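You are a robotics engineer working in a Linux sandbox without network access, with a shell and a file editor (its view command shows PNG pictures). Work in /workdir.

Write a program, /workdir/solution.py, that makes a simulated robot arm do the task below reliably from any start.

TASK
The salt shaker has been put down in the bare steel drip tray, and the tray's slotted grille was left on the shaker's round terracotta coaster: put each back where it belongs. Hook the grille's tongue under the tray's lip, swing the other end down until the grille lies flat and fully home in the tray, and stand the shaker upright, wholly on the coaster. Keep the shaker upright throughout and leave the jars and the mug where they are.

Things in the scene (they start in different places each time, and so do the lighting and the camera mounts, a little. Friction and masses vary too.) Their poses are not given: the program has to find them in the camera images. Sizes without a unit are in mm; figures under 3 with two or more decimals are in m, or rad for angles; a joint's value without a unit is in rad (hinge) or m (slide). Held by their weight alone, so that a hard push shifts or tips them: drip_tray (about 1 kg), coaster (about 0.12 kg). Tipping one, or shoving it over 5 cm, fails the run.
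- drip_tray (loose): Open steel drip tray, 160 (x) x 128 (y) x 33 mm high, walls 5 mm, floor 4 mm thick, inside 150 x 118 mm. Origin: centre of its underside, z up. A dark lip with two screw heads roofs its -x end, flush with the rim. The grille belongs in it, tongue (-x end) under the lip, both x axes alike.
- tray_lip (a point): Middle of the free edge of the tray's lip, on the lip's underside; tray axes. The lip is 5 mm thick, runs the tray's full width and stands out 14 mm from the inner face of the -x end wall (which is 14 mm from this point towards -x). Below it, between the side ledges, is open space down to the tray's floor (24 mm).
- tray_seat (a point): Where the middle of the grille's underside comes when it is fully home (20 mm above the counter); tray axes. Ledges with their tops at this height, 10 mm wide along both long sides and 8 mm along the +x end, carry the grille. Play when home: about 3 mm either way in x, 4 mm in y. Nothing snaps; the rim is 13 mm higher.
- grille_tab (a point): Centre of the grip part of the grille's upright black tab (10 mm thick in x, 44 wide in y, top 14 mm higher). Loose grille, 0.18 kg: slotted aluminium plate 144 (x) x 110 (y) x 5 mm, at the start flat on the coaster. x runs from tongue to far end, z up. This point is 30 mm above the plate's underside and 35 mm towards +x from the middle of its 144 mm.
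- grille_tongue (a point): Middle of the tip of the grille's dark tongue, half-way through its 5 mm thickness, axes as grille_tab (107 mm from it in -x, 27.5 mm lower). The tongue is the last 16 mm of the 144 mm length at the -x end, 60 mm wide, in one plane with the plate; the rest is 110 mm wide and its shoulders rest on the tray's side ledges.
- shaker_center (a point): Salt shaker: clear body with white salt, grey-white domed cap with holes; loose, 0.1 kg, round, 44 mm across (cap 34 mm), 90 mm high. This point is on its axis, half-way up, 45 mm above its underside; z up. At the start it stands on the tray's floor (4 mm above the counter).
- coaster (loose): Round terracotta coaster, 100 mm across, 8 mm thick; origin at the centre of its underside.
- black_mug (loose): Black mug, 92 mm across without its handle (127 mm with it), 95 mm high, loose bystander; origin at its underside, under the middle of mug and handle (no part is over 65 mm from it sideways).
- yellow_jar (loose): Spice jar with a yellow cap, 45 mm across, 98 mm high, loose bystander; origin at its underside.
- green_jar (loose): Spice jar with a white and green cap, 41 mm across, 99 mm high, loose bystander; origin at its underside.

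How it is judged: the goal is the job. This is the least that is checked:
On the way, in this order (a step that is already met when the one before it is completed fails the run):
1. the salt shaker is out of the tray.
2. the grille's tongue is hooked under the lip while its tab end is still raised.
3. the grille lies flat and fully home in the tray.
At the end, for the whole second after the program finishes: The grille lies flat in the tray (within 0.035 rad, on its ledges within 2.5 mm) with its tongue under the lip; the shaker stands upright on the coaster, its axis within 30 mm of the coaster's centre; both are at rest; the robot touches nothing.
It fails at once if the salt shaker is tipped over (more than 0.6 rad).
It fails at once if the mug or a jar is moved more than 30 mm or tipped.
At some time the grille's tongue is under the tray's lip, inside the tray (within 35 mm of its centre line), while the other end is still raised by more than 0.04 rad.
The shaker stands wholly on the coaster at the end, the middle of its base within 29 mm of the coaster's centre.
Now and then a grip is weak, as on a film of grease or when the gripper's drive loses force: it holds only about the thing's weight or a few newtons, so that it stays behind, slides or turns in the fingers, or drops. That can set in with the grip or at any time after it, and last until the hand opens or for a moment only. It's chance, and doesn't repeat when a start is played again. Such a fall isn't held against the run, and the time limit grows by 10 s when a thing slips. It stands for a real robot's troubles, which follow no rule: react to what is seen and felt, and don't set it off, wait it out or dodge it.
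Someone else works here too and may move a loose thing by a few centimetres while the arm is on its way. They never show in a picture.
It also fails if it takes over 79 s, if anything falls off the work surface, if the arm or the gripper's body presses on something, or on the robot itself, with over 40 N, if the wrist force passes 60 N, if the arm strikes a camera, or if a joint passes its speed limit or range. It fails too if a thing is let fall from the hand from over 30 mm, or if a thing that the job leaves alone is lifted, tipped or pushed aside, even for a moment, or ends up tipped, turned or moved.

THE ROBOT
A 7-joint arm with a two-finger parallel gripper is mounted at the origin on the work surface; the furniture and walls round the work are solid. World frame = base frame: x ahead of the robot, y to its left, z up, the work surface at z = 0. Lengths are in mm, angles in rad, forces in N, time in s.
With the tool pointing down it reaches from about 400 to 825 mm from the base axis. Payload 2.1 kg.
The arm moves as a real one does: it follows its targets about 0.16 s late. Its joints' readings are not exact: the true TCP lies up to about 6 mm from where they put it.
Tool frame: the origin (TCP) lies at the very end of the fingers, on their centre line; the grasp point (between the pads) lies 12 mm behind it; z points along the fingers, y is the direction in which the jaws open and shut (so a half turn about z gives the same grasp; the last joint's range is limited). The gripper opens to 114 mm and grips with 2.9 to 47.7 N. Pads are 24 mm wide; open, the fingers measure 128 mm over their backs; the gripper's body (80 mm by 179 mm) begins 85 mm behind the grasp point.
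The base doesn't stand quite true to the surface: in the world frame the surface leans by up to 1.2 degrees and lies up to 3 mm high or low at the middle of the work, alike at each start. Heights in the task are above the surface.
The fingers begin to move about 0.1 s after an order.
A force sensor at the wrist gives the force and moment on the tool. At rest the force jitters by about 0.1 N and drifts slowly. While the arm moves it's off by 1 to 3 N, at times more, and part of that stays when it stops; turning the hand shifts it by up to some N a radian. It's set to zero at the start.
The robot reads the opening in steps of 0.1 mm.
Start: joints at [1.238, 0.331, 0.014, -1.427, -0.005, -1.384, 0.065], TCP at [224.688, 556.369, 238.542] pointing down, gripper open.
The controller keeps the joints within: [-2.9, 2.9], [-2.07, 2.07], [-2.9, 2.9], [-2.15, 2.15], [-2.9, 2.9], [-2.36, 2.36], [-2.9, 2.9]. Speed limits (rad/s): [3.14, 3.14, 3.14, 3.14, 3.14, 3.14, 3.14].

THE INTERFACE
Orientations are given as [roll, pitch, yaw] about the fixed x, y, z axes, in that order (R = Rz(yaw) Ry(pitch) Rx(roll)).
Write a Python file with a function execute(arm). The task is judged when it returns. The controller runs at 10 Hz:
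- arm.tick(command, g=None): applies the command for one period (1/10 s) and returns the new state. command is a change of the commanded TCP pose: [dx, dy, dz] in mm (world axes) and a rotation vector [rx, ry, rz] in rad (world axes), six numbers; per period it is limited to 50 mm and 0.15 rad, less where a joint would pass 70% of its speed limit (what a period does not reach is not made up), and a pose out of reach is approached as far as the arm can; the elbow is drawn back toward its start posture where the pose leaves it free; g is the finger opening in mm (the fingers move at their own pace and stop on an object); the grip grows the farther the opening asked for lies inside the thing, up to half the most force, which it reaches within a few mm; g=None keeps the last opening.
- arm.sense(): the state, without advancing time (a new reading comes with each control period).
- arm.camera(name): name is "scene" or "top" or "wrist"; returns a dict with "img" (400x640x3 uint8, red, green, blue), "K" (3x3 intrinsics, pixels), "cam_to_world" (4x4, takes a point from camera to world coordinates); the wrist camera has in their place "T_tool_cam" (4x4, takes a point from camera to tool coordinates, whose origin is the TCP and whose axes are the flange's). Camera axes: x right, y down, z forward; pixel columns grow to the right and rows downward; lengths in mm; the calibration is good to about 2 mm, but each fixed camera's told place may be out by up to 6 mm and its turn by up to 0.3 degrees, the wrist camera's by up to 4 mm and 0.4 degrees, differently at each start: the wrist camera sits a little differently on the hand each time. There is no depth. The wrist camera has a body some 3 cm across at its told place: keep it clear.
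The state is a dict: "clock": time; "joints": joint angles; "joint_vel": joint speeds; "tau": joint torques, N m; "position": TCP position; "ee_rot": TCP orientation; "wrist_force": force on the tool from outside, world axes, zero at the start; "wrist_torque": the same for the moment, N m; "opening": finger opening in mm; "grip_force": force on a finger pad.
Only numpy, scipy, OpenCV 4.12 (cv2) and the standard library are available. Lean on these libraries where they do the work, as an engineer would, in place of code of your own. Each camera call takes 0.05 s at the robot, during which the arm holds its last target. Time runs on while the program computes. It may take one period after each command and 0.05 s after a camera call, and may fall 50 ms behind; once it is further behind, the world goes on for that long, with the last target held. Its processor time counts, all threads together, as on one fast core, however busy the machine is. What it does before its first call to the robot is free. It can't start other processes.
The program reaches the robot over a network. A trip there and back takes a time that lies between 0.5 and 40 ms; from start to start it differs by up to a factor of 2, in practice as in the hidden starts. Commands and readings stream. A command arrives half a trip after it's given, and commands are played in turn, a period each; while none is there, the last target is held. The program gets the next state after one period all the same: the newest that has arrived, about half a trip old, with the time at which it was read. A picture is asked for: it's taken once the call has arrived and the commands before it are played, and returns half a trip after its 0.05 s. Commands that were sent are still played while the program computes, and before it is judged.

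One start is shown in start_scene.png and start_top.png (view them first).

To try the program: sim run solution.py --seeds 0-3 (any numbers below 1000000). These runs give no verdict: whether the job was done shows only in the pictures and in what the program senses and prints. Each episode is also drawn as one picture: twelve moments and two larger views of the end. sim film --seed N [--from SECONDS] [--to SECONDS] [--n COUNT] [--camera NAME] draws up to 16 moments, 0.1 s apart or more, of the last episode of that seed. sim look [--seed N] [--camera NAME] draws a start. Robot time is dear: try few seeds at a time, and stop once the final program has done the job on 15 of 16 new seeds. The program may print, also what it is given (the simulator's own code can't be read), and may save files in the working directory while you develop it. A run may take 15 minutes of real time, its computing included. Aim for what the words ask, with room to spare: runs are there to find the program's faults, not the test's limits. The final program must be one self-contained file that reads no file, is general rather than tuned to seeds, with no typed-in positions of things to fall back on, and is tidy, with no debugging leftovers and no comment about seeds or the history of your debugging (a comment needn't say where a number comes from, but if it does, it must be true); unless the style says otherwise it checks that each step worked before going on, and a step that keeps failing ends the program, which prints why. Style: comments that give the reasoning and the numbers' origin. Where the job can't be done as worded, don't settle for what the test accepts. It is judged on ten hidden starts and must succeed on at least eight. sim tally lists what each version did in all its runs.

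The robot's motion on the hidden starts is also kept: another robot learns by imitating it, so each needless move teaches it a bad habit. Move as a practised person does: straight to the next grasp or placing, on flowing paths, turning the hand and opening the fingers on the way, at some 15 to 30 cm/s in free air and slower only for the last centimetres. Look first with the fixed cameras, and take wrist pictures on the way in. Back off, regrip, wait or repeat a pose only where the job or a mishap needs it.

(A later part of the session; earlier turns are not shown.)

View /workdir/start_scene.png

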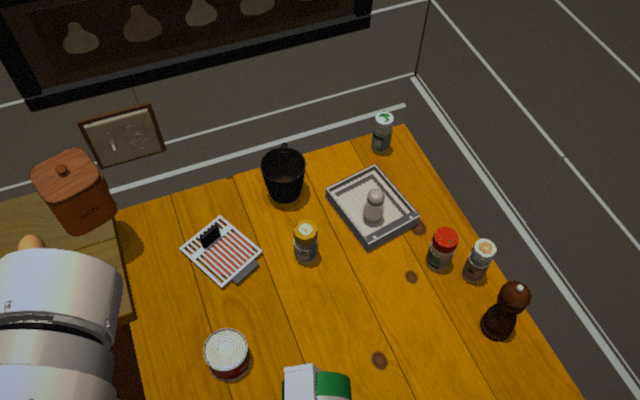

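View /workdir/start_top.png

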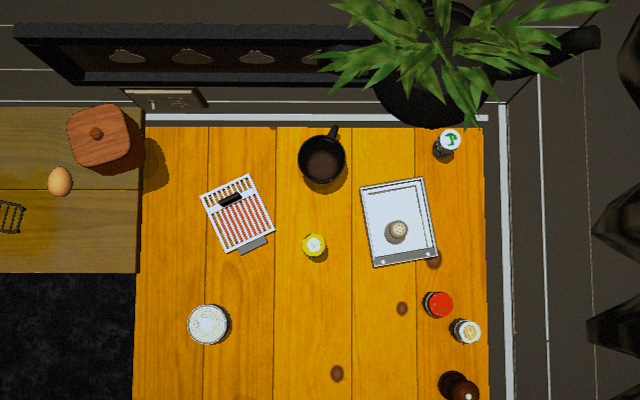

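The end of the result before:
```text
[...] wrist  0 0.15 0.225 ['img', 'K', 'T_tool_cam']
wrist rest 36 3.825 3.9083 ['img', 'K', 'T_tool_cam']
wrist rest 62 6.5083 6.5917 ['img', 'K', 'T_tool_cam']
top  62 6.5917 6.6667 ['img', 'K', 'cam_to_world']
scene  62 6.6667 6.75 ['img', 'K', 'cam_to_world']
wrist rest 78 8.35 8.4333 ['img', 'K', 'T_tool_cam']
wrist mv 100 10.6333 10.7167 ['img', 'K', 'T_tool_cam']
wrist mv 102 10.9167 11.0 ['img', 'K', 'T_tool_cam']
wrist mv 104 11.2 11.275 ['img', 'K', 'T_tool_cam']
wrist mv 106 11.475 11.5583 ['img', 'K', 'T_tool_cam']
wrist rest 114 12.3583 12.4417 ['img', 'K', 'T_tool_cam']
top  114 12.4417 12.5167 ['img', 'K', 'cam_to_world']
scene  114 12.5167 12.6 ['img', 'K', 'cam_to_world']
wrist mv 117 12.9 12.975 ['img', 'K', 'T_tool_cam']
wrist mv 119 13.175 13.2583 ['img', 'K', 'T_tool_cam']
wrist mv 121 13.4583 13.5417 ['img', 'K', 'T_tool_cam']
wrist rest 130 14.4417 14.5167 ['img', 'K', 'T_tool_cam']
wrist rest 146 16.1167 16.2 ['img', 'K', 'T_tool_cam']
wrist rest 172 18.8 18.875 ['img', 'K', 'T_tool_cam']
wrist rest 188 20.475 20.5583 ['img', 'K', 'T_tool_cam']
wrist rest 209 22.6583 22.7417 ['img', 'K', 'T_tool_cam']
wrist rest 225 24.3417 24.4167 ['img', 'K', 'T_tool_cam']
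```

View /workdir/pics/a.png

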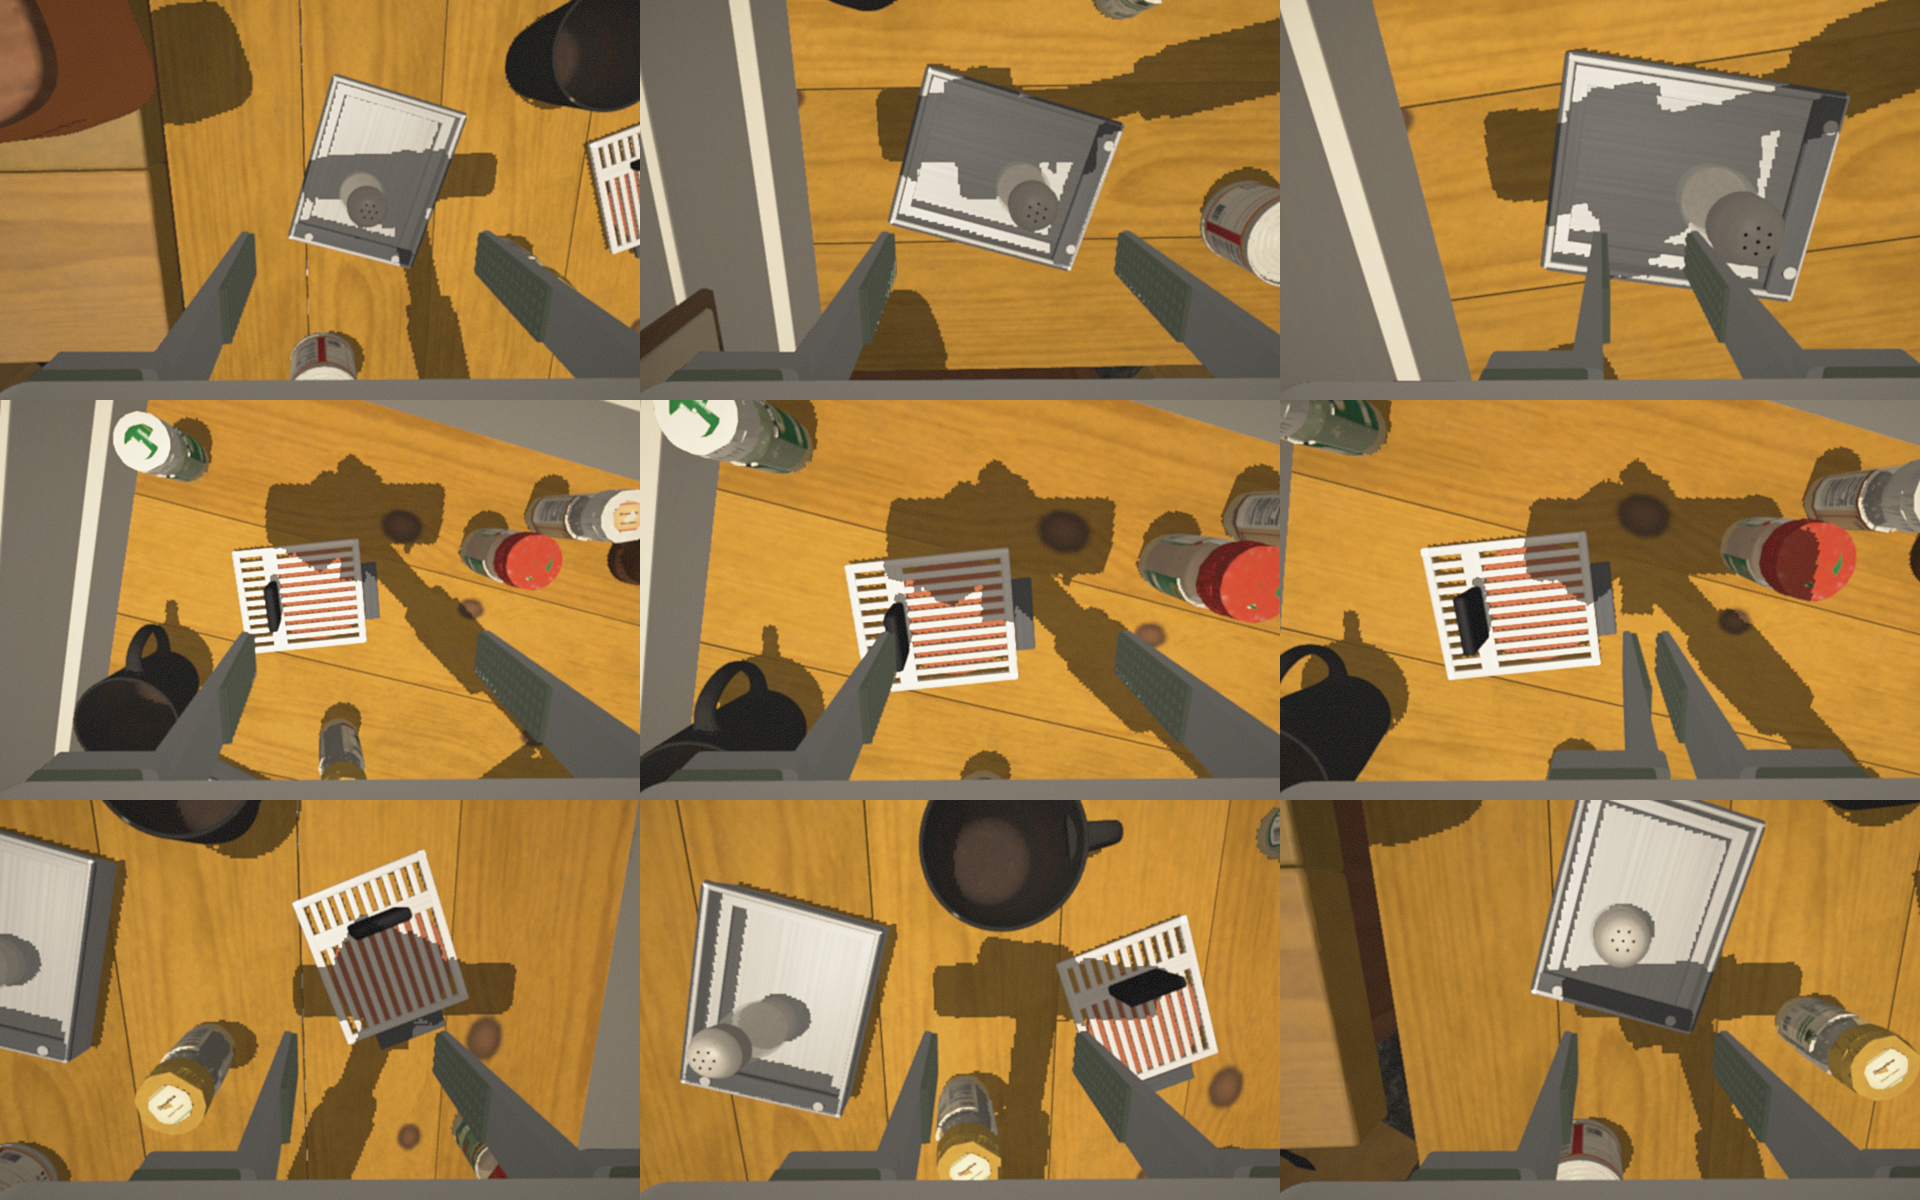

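```bash
cd /workdir; python3 - <<'E'
import pickle,numpy as np,cv2
log,pics=pickle.load(open('/workdir/data/ex0.pkl','rb'))
r=[p[4]['img'] for p in pics if p[1]=='rest'];m=[p[4]['img'] for p in pics if p[1]=='mv']
z=lambda im,x,y:cv2.resize(im[y:y+240,x:x+320],None,fx=3,fy=3,interpolation=cv2.INTER_CUBIC)
cv2.imwrite('pics/a.png',np.vstack([np.hstack([z(r[2],260,60),z(r[7],0,60)]),np.hstack([z(r[6],220,30),z(r[5],100,90)])])[...,::-1])
def ch(im):
    f=im.astype('f4');c=(f[...,0]-f[...,2])/(f.sum(2)+10);return np.clip(c*400+40,0,255).astype('u1')
cv2.imwrite('pics/b.png',np.vstack([np.hstack([m[0],m[1],m[5]]),cv2.cvtColor(np.hstack([ch(r[2]),ch(r[6]),ch(pics[0][4]['img'])]),cv2.COLOR_GRAY2RGB)])[...,::-1])
for P,R,s in log[:40]+log[86:130]: print(round(s['clock'],3),np.round(P,1),np.round(s['position'],1),np.round(s['wrist_force'],1),np.round(s['wrist_torque'],2),s['opening'])
E
```

View /workdir/pics/a.png

View /workdir/pics/b.png

View /workdir/pics/film_17_0.png

```text
0.325 [222.1 555.4 236.2] [221.4 557.1 236.4] [-0. -0.  0.] [0.01 0.01 0.  ] 113.52000000000001
0.425 [224.2 550.7 235.9] [221.6 556.9 237. ] [-0.2 -0.1 -0.1] [-0.  0.  0.] 113.52000000000001
0.525 [227.5 543.1 235.3] [222.3 554.7 237.9] [-0.5  0.4 -0.5] [0.02 0.04 0.01] 113.52000000000001
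0.625 [232.  532.9 234.6] [226.4 548.5 237.8] [-0.5  0.4 -0.2] [0.01 0.01 0.01] 113.52000000000001
0.725 [237.6 520.2 233.6] [231.1 539.8 237.3] [-0.4 -0.2 -0.2] [0.02 0.01 0.  ] 113.52000000000001
0.825 [244.1 505.4 232.6] [236.5 528.7 236.6] [-0.4  0.   0.1] [ 0.02 -0.   -0.  ] 113.52000000000001
0.925 [251.5 488.5 231.3] [242.7 515.4 235.7] [ 0.1 -0.  -0.7] [ 0.01 -0.    0.  ] 113.52000000000001
1.025 [259.7 469.9 230. ] [249.8 500.  234.7] [ 1.3  0.7 -0.1] [ 0.01 -0.02 -0.  ] 113.52000000000001
1.125 [268.6 449.7 228.5] [257.5 482.7 233.5] [ 0.3  0.5 -0. ] [ 0.01 -0.01  0.  ] 113.52000000000001
1.225 [278.1 428.2 226.9] [266.  463.8 232.1] [ 0.7 -0.  -0.1] [-0.   -0.02 -0.01] 113.52000000000001
1.325 [288.  405.6 225.3] [275.  443.4 230.7] [ 0.  -0.  -0.2] [-0.   -0.01  0.01] 113.52000000000001
1.425 [298.3 382.1 223.5] [284.6 421.7 229.2] [ 0.9 -0.4 -1. ] [-0.   -0.02 -0.01] 113.52000000000001
1.525 [309.  357.9 221.8] [294.7 399.  227.6] [0.5 0.2 0.2] [-0.02 -0.02 -0.01] 113.52000000000001
1.625 [319.8 333.3 220. ] [305.  375.5 225.8] [1.2 0.4 0.6] [-0.01 -0.05 -0.02] 113.52000000000001
1.725 [330.7 308.5 218.2] [315.5 351.4 224. ] [ 1.5  0.1 -0.4] [-0.01 -0.04 -0.01] 113.52000000000001
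1.825 [341.6 283.7 216.4] [326.5 326.8 222.1] [ 1.4 -0.5  0.1] [-0.03 -0.05 -0.01] 113.52000000000001
1.925 [352.4 259.1 214.6] [337.4 302.1 220.2] [ 2.4 -0.5 -0.2] [-0.03 -0.06 -0.01] 113.52000000000001
2.025 [363.  235.  212.8] [348.2 277.4 218.4] [ 2.3 -0.7 -0.6] [-0.03 -0.06 -0.02] 113.52000000000001
2.125 [373.4 211.5 211.1] [358.9 253.  216.5] [ 1.2 -0.9 -0.1] [-0.05 -0.06 -0.01] 113.52000000000001
2.225 [383.3 188.9 209.4] [369.4 229.1 214.8] [ 1.4 -1.5  0.2] [-0.05 -0.06 -0.01] 113.52000000000001
2.325 [392.8 167.4 207.8] [379.5 205.8 213.1] [ 2.1 -0.8  0.2] [-0.07 -0.07 -0.02] 113.52000000000001
2.425 [401.7 147.2 206.4] [389.4 183.3 211.8] [ 2.1 -1.5 -0.7] [-0.07 -0.08 -0.02] 113.52000000000001
2.525 [409.8 128.6 205. ] [398.6 162.  211.1] [ 1.5 -1.9  0.1] [-0.07 -0.09 -0.02] 113.52000000000001
2.625 [417.3 111.7 203.8] [406.4 141.9 209.2] [ 2.4 -2.2 -0.2] [-0.08 -0.08 -0.01] 113.52000000000001
2.725 [423.8  96.8 202.7] [412.8 123.2 206.6] [ 2.6 -1.7 -1.1] [-0.09 -0.07 -0.02] 113.52000000000001
2.825 [429.4  84.2 201.8] [419.5 106.7 205. ] [ 2.3 -1.9  0.1] [-0.09 -0.09 -0.02] 113.52000000000001
2.925 [433.9  73.9 201. ] [425.6  92.4 204. ] [ 3.1 -2.4 -0.3] [-0.1  -0.09 -0.02] 113.52000000000001
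3.025 [437.2  66.3 200.5] [431.1  80.4 203.2] [ 2.4 -3.   0.5] [-0.1  -0.09 -0.03] 113.52000000000001
3.125 [439.3  61.6 200.1] [436.2  70.6 202.9] [ 2.5 -2.5 -0.4] [-0.11 -0.09 -0.03] 113.52000000000001
3.225 [440.  60. 200.] [439.9  62.8 202.5] [ 2.6 -3.5  0.2] [-0.14 -0.11 -0.03] 113.52000000000001
3.325 [440.  60. 200.] [441.8  59.8 202.3] [ 2.6 -2.8 -0.2] [-0.11 -0.09 -0.03] 113.52000000000001
3.425 [440.  60. 200.] [442.7  59.4 202.1] [ 2.2 -2.5 -0.1] [-0.1  -0.07 -0.03] 113.52000000000001
3.525 [440.  60. 200.] [443.3  59.9 201.9] [ 2.3 -2.3 -0.3] [-0.09 -0.08 -0.03] 113.52000000000001
3.625 [440.  60. 200.] [443.8  61.3 201.7] [ 2.3 -2.3 -0.7] [-0.07 -0.09 -0.02] 113.52000000000001
3.725 [440.  60. 200.] [444.5  60.8 202.4] [ 2.1 -2.5 -0.3] [-0.09 -0.07 -0.03] 113.52000000000001
3.825 [440.  60. 200.] [444.8  60.4 202.9] [ 2.5 -2.6 -0.1] [-0.09 -0.09 -0.04] 113.52000000000001
4.008 [440.1  59.9 199.6] [444.   59.7 202.6] [ 2.3 -2.2 -0.1] [-0.09 -0.07 -0.02] 113.52000000000001
4.108 [440.6  59.7 198.6] [443.7  59.4 202.3] [ 2.4 -2.4  0.1] [-0.09 -0.08 -0.03] 113.52000000000001
4.208 [441.2  59.4 197. ] [443.9  59.2 201.6] [ 2.7 -2.4 -0.1] [-0.09 -0.09 -0.03] 113.52000000000001
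4.308 [442.1  59.  194.8] [444.3  58.9 200.7] [ 2.5 -2.6 -0.5] [-0.09 -0.09 -0.03] 113.52000000000001
9.333 [460.6  50.1 157.5] [467.4  50.4 144.5] [ 0.2 -6.2 -0.3] [-0.23  0.02 -0.05] 113.52000000000001
9.433 [460.  50. 160.] [465.4  49.8 153.5] [-0.3 -5.9  0.5] [-0.24  0.03 -0.06] 113.52000000000001
9.533 [459.6  47.5 160.3] [464.2  49.5 158.9] [ 0.1 -6.1 -0.1] [-0.23  0.01 -0.06] 113.52000000000001
9.633 [458.3  40.5 161.1] [463.3  48.3 161.2] [ 0.2 -6.1 -0.1] [-0.22  0.01 -0.06] 113.52000000000001
9.733 [456.4  29.3 162.4] [463.   44.4 162.9] [ 0.1 -6.1 -0.3] [-0.23  0.   -0.06] 113.52000000000001
9.833 [453.8  14.6 164.2] [463.   37.6 165. ] [ 0.3 -5.4  0.1] [-0.19 -0.02 -0.06] 113.52000000000001
9.933 [450.6  -3.1 166.2] [461.1  25.3 166.7] [-0.5 -5.5 -0.6] [-0.21  0.02 -0.06] 113.52000000000001
10.033 [447.  -23.4 168.6] [458.6   9.9 168.6] [ 0.3 -4.7 -0.9] [-0.2   0.02 -0.06] 113.52000000000001
10.133 [443.1 -45.8 171.3] [455.5  -8.4 170.7] [ 0.6 -5.6 -1.1] [-0.21  0.01 -0.06] 113.52000000000001
10.233 [438.9 -69.7 174.1] [452.  -29.2 173.2] [-0.7 -5.1  0.2] [-0.21 -0.01 -0.06] 113.52000000000001
10.333 [434.5 -94.6 177. ] [447.2 -52.  175.1] [ 0.7 -6.2 -0.5] [-0.21 -0.02 -0.05] 113.52000000000001
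10.433 [ 430. -120.  180.] [440.9 -76.  176.5] [ 0.5 -5.8 -0.3] [-0.22  0.   -0.06] 113.52000000000001
10.533 [ 425.5 -145.4  183. ] [ 435.9 -100.6  179.9] [ 0.8 -6.3  0.2] [-0.23 -0.   -0.06] 113.52000000000001
10.633 [ 421.1 -170.3  185.9] [ 431.6 -125.8  183.8] [ 1.2 -7.1 -0.1] [-0.23 -0.01 -0.06] 113.52000000000001
10.817 [ 416.9 -194.2  188.7] [ 423.  -167.9  188.6] [-0.1 -7.7 -0. ] [-0.29  0.01 -0.07] 113.52000000000001
10.917 [ 413.  -216.6  191.4] [ 420.4 -179.5  190.2] [ 1.1 -6.  -0.6] [-0.2  -0.02 -0.06] 113.52000000000001
11.1 [ 409.4 -236.9  193.8] [ 414.5 -213.9  194.2] [ 0.3 -7.2 -0.4] [-0.27  0.01 -0.06] 113.52000000000001
11.2 [ 406.2 -254.6  195.8] [ 413.  -223.5  195.5] [ 0.1 -5.2 -0.6] [-0.23 -0.01 -0.06] 113.52000000000001
11.375 [ 403.6 -269.3  197.6] [ 408.3 -251.3  198.6] [ 0.5 -6.6  0. ] [-0.25 -0.01 -0.06] 113.52000000000001
11.475 [ 401.7 -280.5  198.9] [ 406.4 -258.4  199.7] [ 1.9 -4.2 -1.5] [-0.06 -0.13 -0.06] 113.52000000000001
11.658 [ 400.4 -287.5  199.7] [ 402.9 -280.1  201.9] [ 0.5 -6.6  0.3] [-0.25 -0.01 -0.06] 113.52000000000001
11.758 [ 400. -290.  200.] [ 402.2 -282.1  202.1] [ 0.1 -5.8  0.3] [-0.2   0.05 -0.05] 113.52000000000001
11.858 [ 400. -290.  200.] [ 403.8 -287.2  202.2] [ 0.3 -6.4  0.1] [-0.25 -0.01 -0.06] 113.52000000000001
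11.958 [ 400. -290.  200.] [ 404.3 -289.7  202.3] [ 1.1 -5.9 -0.2] [-0.21 -0.02 -0.06] 113.52000000000001
12.058 [ 400. -290.  200.] [ 403.4 -289.8  202. ] [ 0.8 -5.7 -0.3] [-0.21 -0.02 -0.05] 113.52000000000001
12.158 [ 400. -290.  200.] [ 402.8 -289.7  201.7] [ 0.8 -5.7 -0.2] [-0.22 -0.01 -0.06] 113.52000000000001
12.258 [ 400. -290.  200.] [ 403.5 -290.3  201.7] [ 0.6 -5.5 -0.1] [-0.22 -0.03 -0.05] 113.52000000000001
12.358 [ 400. -290.  200.] [ 404.2 -290.9  202.5] [ 0.7 -5.6 -0.1] [-0.22 -0.02 -0.06] 113.52000000000001
12.7 [ 400.  -290.   197.6] [ 403.5 -290.8  202.4] [ 0.9 -5.8 -0. ] [-0.22 -0.03 -0.06] 113.52000000000001
12.8 [ 400.  -290.   191.2] [ 403.5 -290.8  201.2] [ 0.9 -5.6  0.1] [-0.22 -0.03 -0.06] 113.52000000000001
12.9 [ 400.  -290.   181.6] [ 403.5 -290.8  197.9] [ 0.7 -5.9 -0. ] [-0.23 -0.01 -0.05] 113.52000000000001
13.075 [ 400.  -290.   170.1] [ 403.3 -290.7  187.6] [ 1.1 -5.6  0.3] [-0.21 -0.02 -0.06] 113.52000000000001
13.175 [ 400.  -290.   157.5] [ 403.4 -291.1  180.1] [ 0.7 -5.7  0.6] [-0.21 -0.04 -0.06] 113.52000000000001
13.358 [ 400.  -290.   144.9] [ 403.1 -290.7  163. ] [ 1.  -5.9  0.1] [-0.22 -0.02 -0.05] 113.52000000000001
13.458 [ 400.  -290.   133.4] [ 403.5 -290.9  154.8] [ 0.6 -5.7  0.7] [-0.22 -0.02 -0.06] 113.52000000000001
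13.642 [ 400.  -290.   123.8] [ 403.1 -290.6  138.6] [ 0.4 -6.1 -0.3] [-0.22 -0.01 -0.06] 113.52000000000001
13.742 [ 400.  -290.   117.4] [ 403.5 -290.8  132.1] [ 0.6 -5.8  0.2] [-0.22 -0.03 -0.06] 113.52000000000001
13.842 [ 400. -290.  115.] [ 403.3 -290.7  125. ] [ 0.4 -6.1  0. ] [-0.22 -0.02 -0.05] 113.52000000000001
13.942 [ 400. -290.  115.] [ 403.2 -290.6  120.2] [ 0.1 -5.9 -0.3] [-0.22 -0.01 -0.05] 113.52000000000001
14.042 [ 400. -290.  115.] [ 403.4 -290.4  118.1] [ 0.7 -5.5 -0.1] [-0.21 -0.03 -0.05] 113.52000000000001
14.142 [ 400. -290.  115.] [ 403.4 -290.6  117.4] [ 0.7 -5.7 -0.2] [-0.22 -0.02 -0.05] 113.52000000000001
14.242 [ 400. -290.  115.] [ 403.4 -290.6  116.9] [ 0.6 -5.8  0.1] [-0.21 -0.01 -0.06] 113.52000000000001
14.342 [ 400. -290.  115.] [ 403.3 -290.6  116.4] [ 0.6 -5.9  0. ] [-0.22 -0.02 -0.05] 113.52000000000001
14.442 [ 400. -290.  115.] [ 403.2 -290.6  116. ] [ 0.8 -5.9 -0.1] [-0.22 -0.03 -0.06] 113.52000000000001
```

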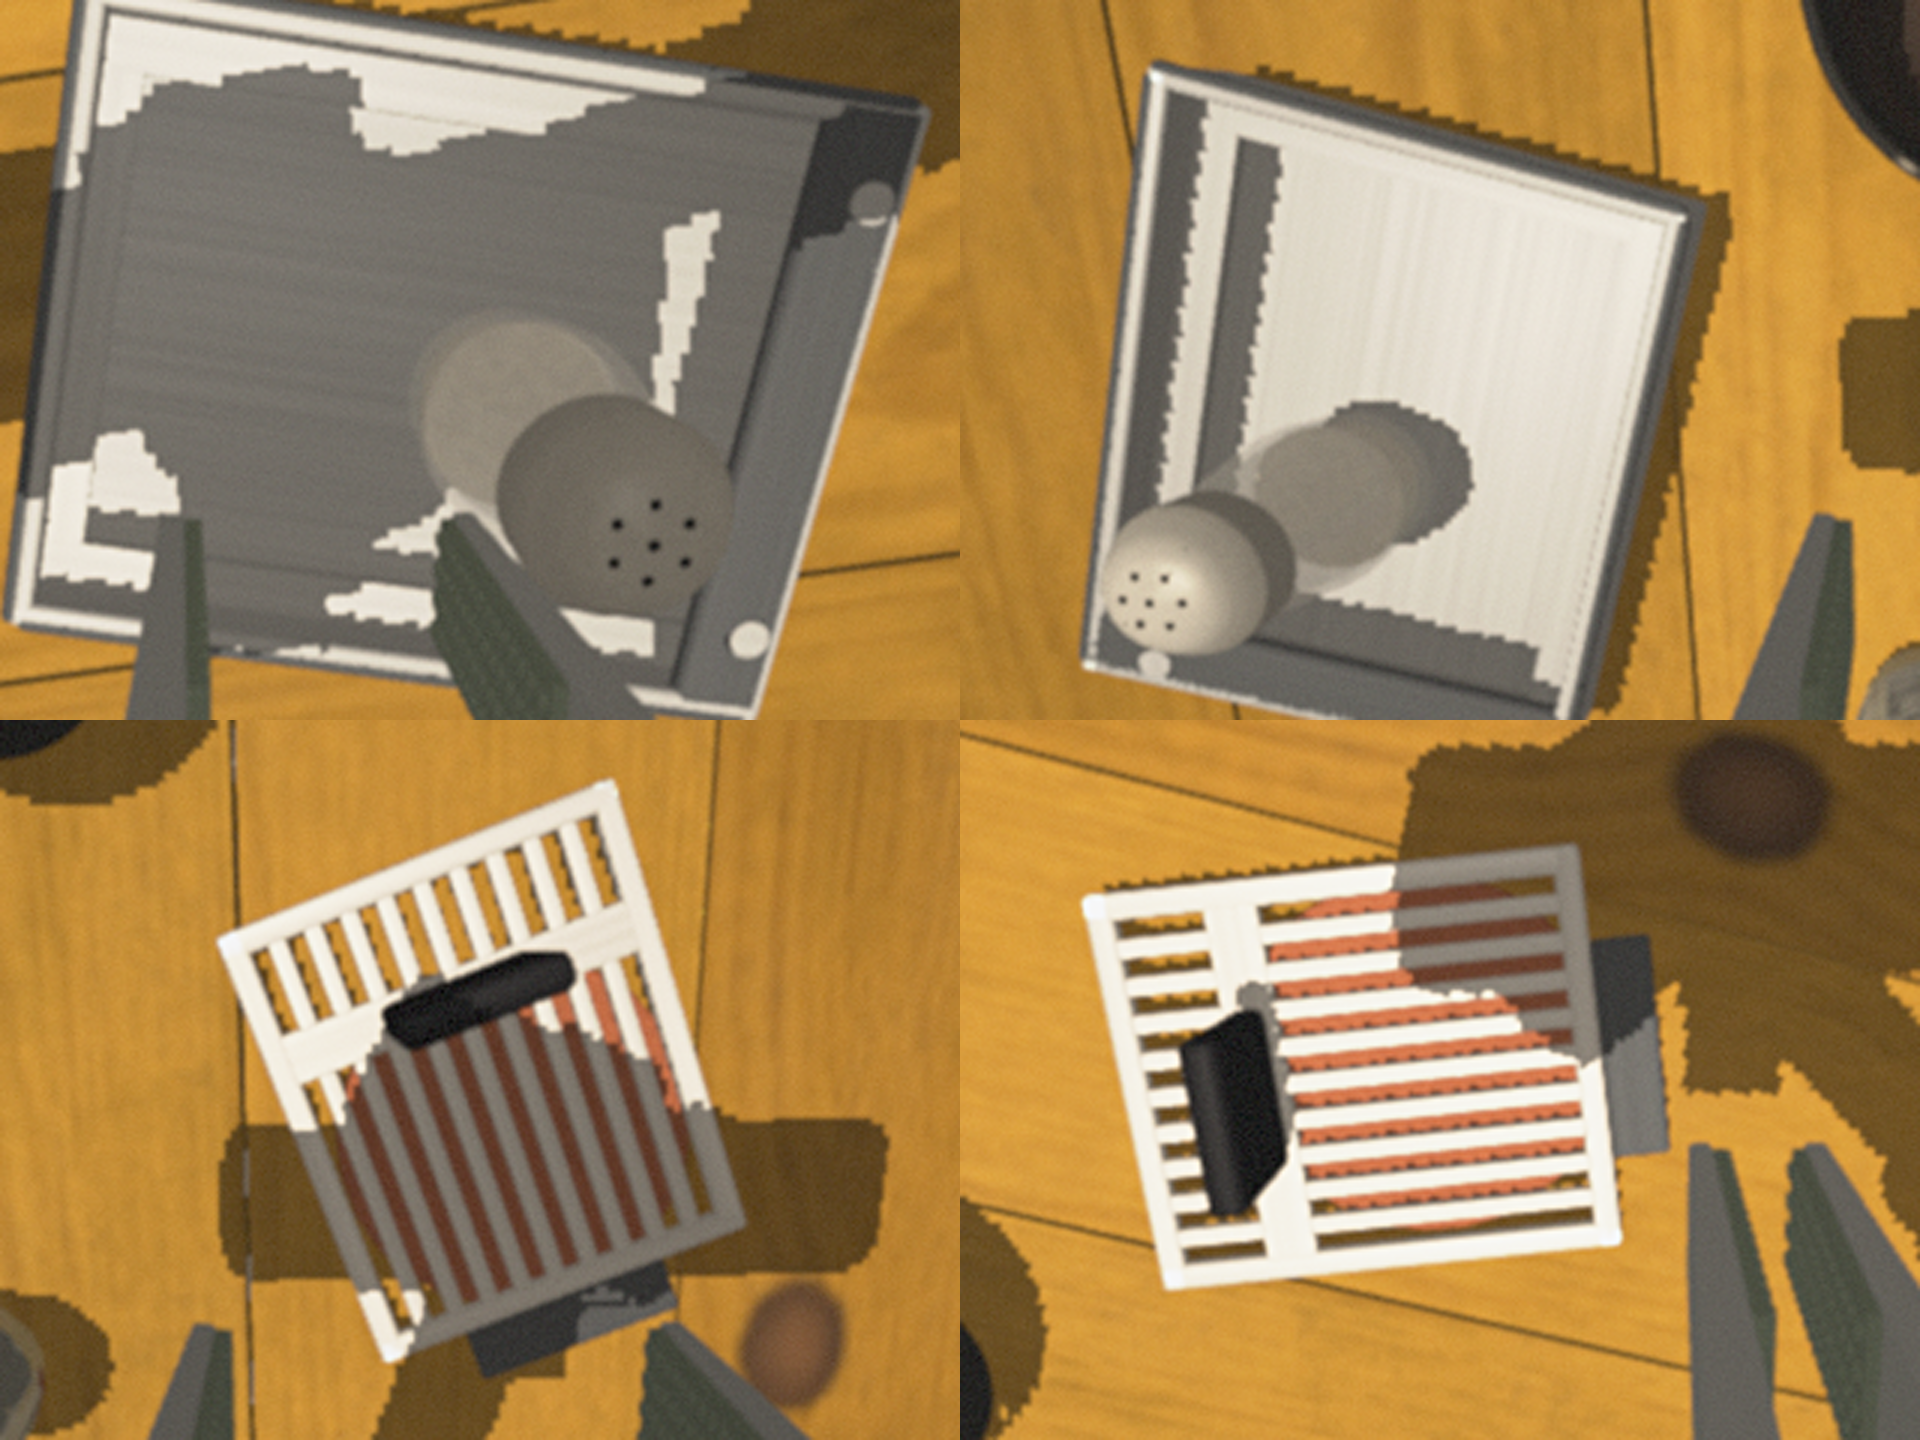

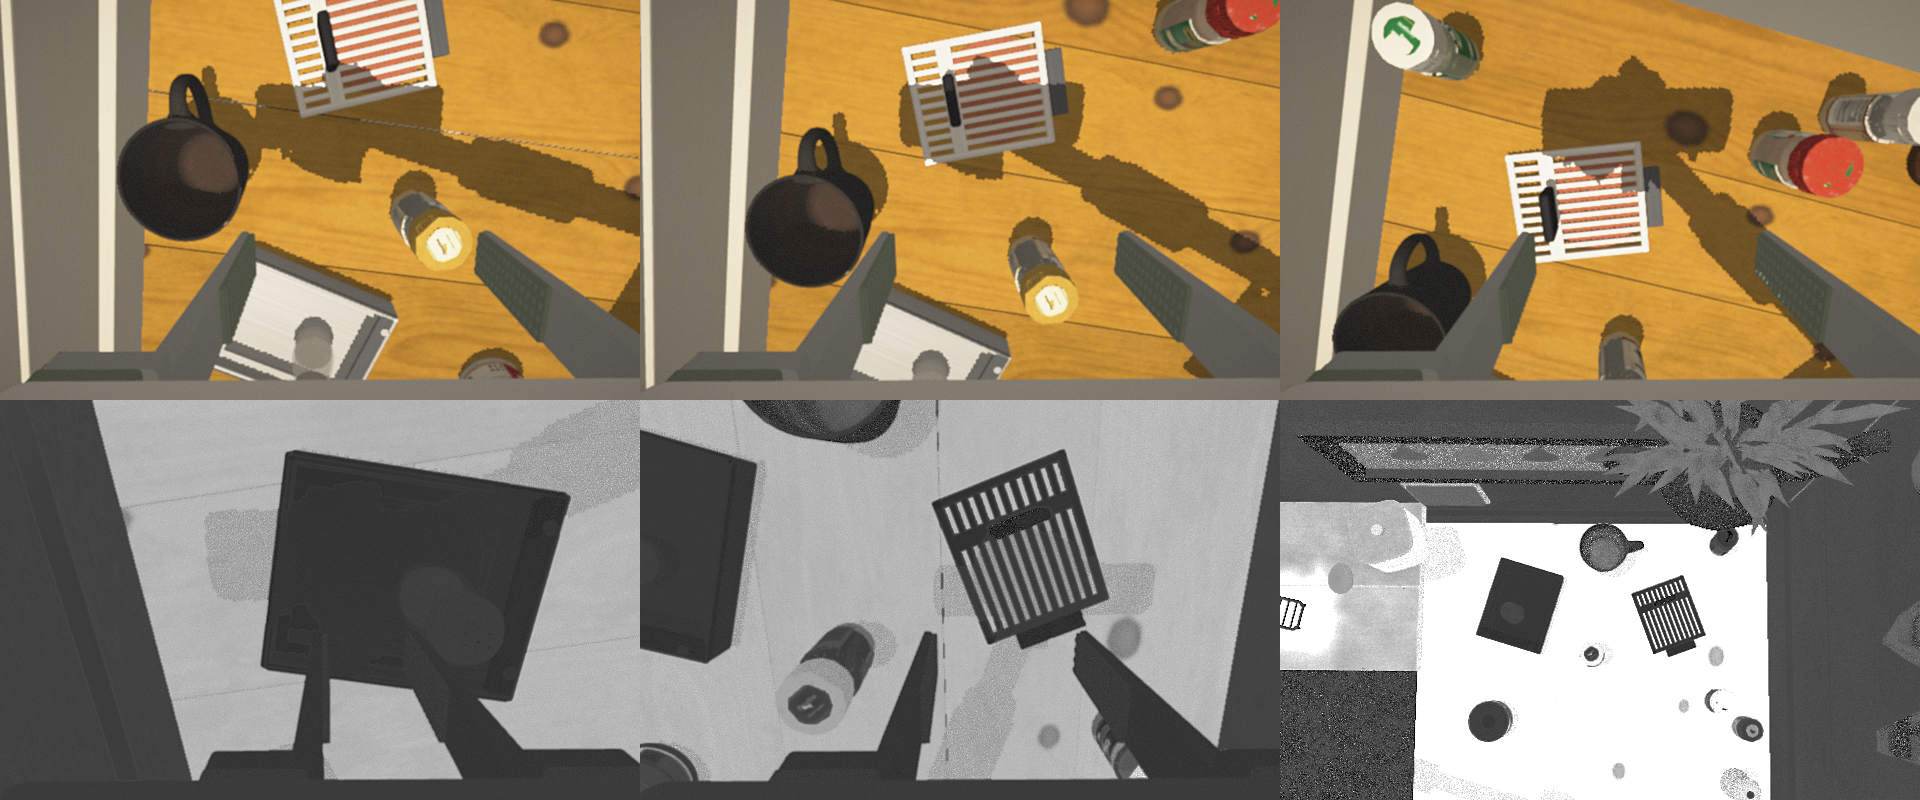

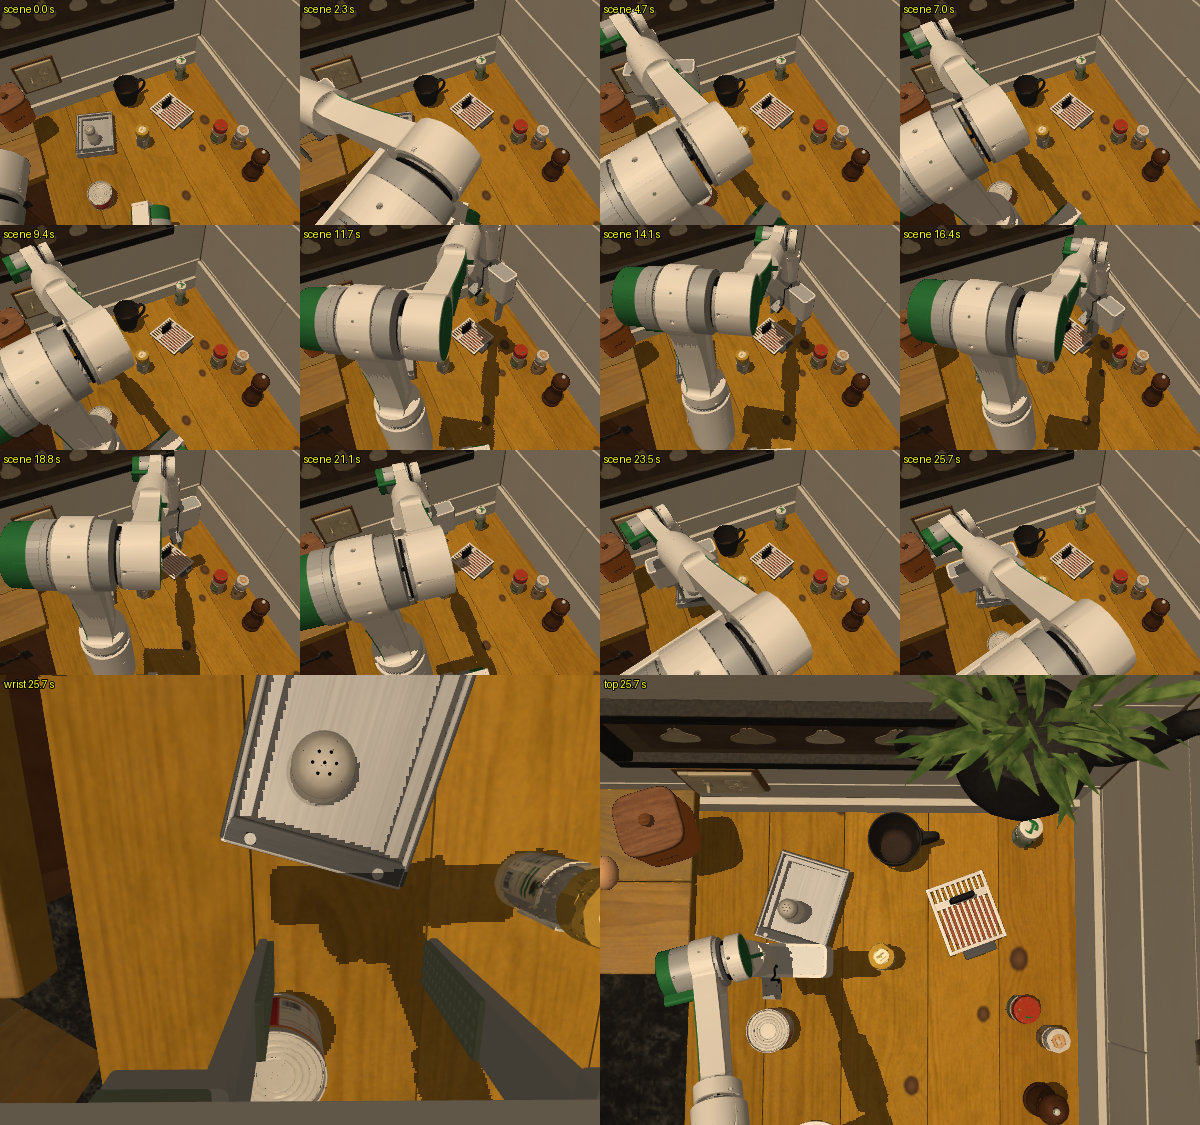

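```bash
cd /workdir; python3 - <<'E'
import pickle,numpy as np,cv2
ims=[pickle.load(open(f'data/s{i}.pkl','rb'))['wrist']['img'] for i in range(16)]
z=lambda im:cv2.resize(np.hstack([im[210:400,180:280],im[210:400,455:580]]),None,fx=2.2,fy=2.2,interpolation=cv2.INTER_CUBIC)
cv2.imwrite('pics/a.png',np.vstack([np.hstack([z(i) for i in ims[k*4:k*4+4]]) for k in range(4)])[...,::-1])
log,pics=pickle.load(open('/workdir/data/ex0.pkl','rb'))
r=[p[4]['img'] for p in pics if p[1]=='rest']
z=lambda im:cv2.resize(im[210:400,180:600],None,fx=4,fy=4,interpolation=cv2.INTER_CUBIC)
cv2.imwrite('pics/b.png',np.vstack([z(r[3]),z(r[5])])[...,::-1])
E
```

View /workdir/pics/a.png

View /workdir/pics/b.png

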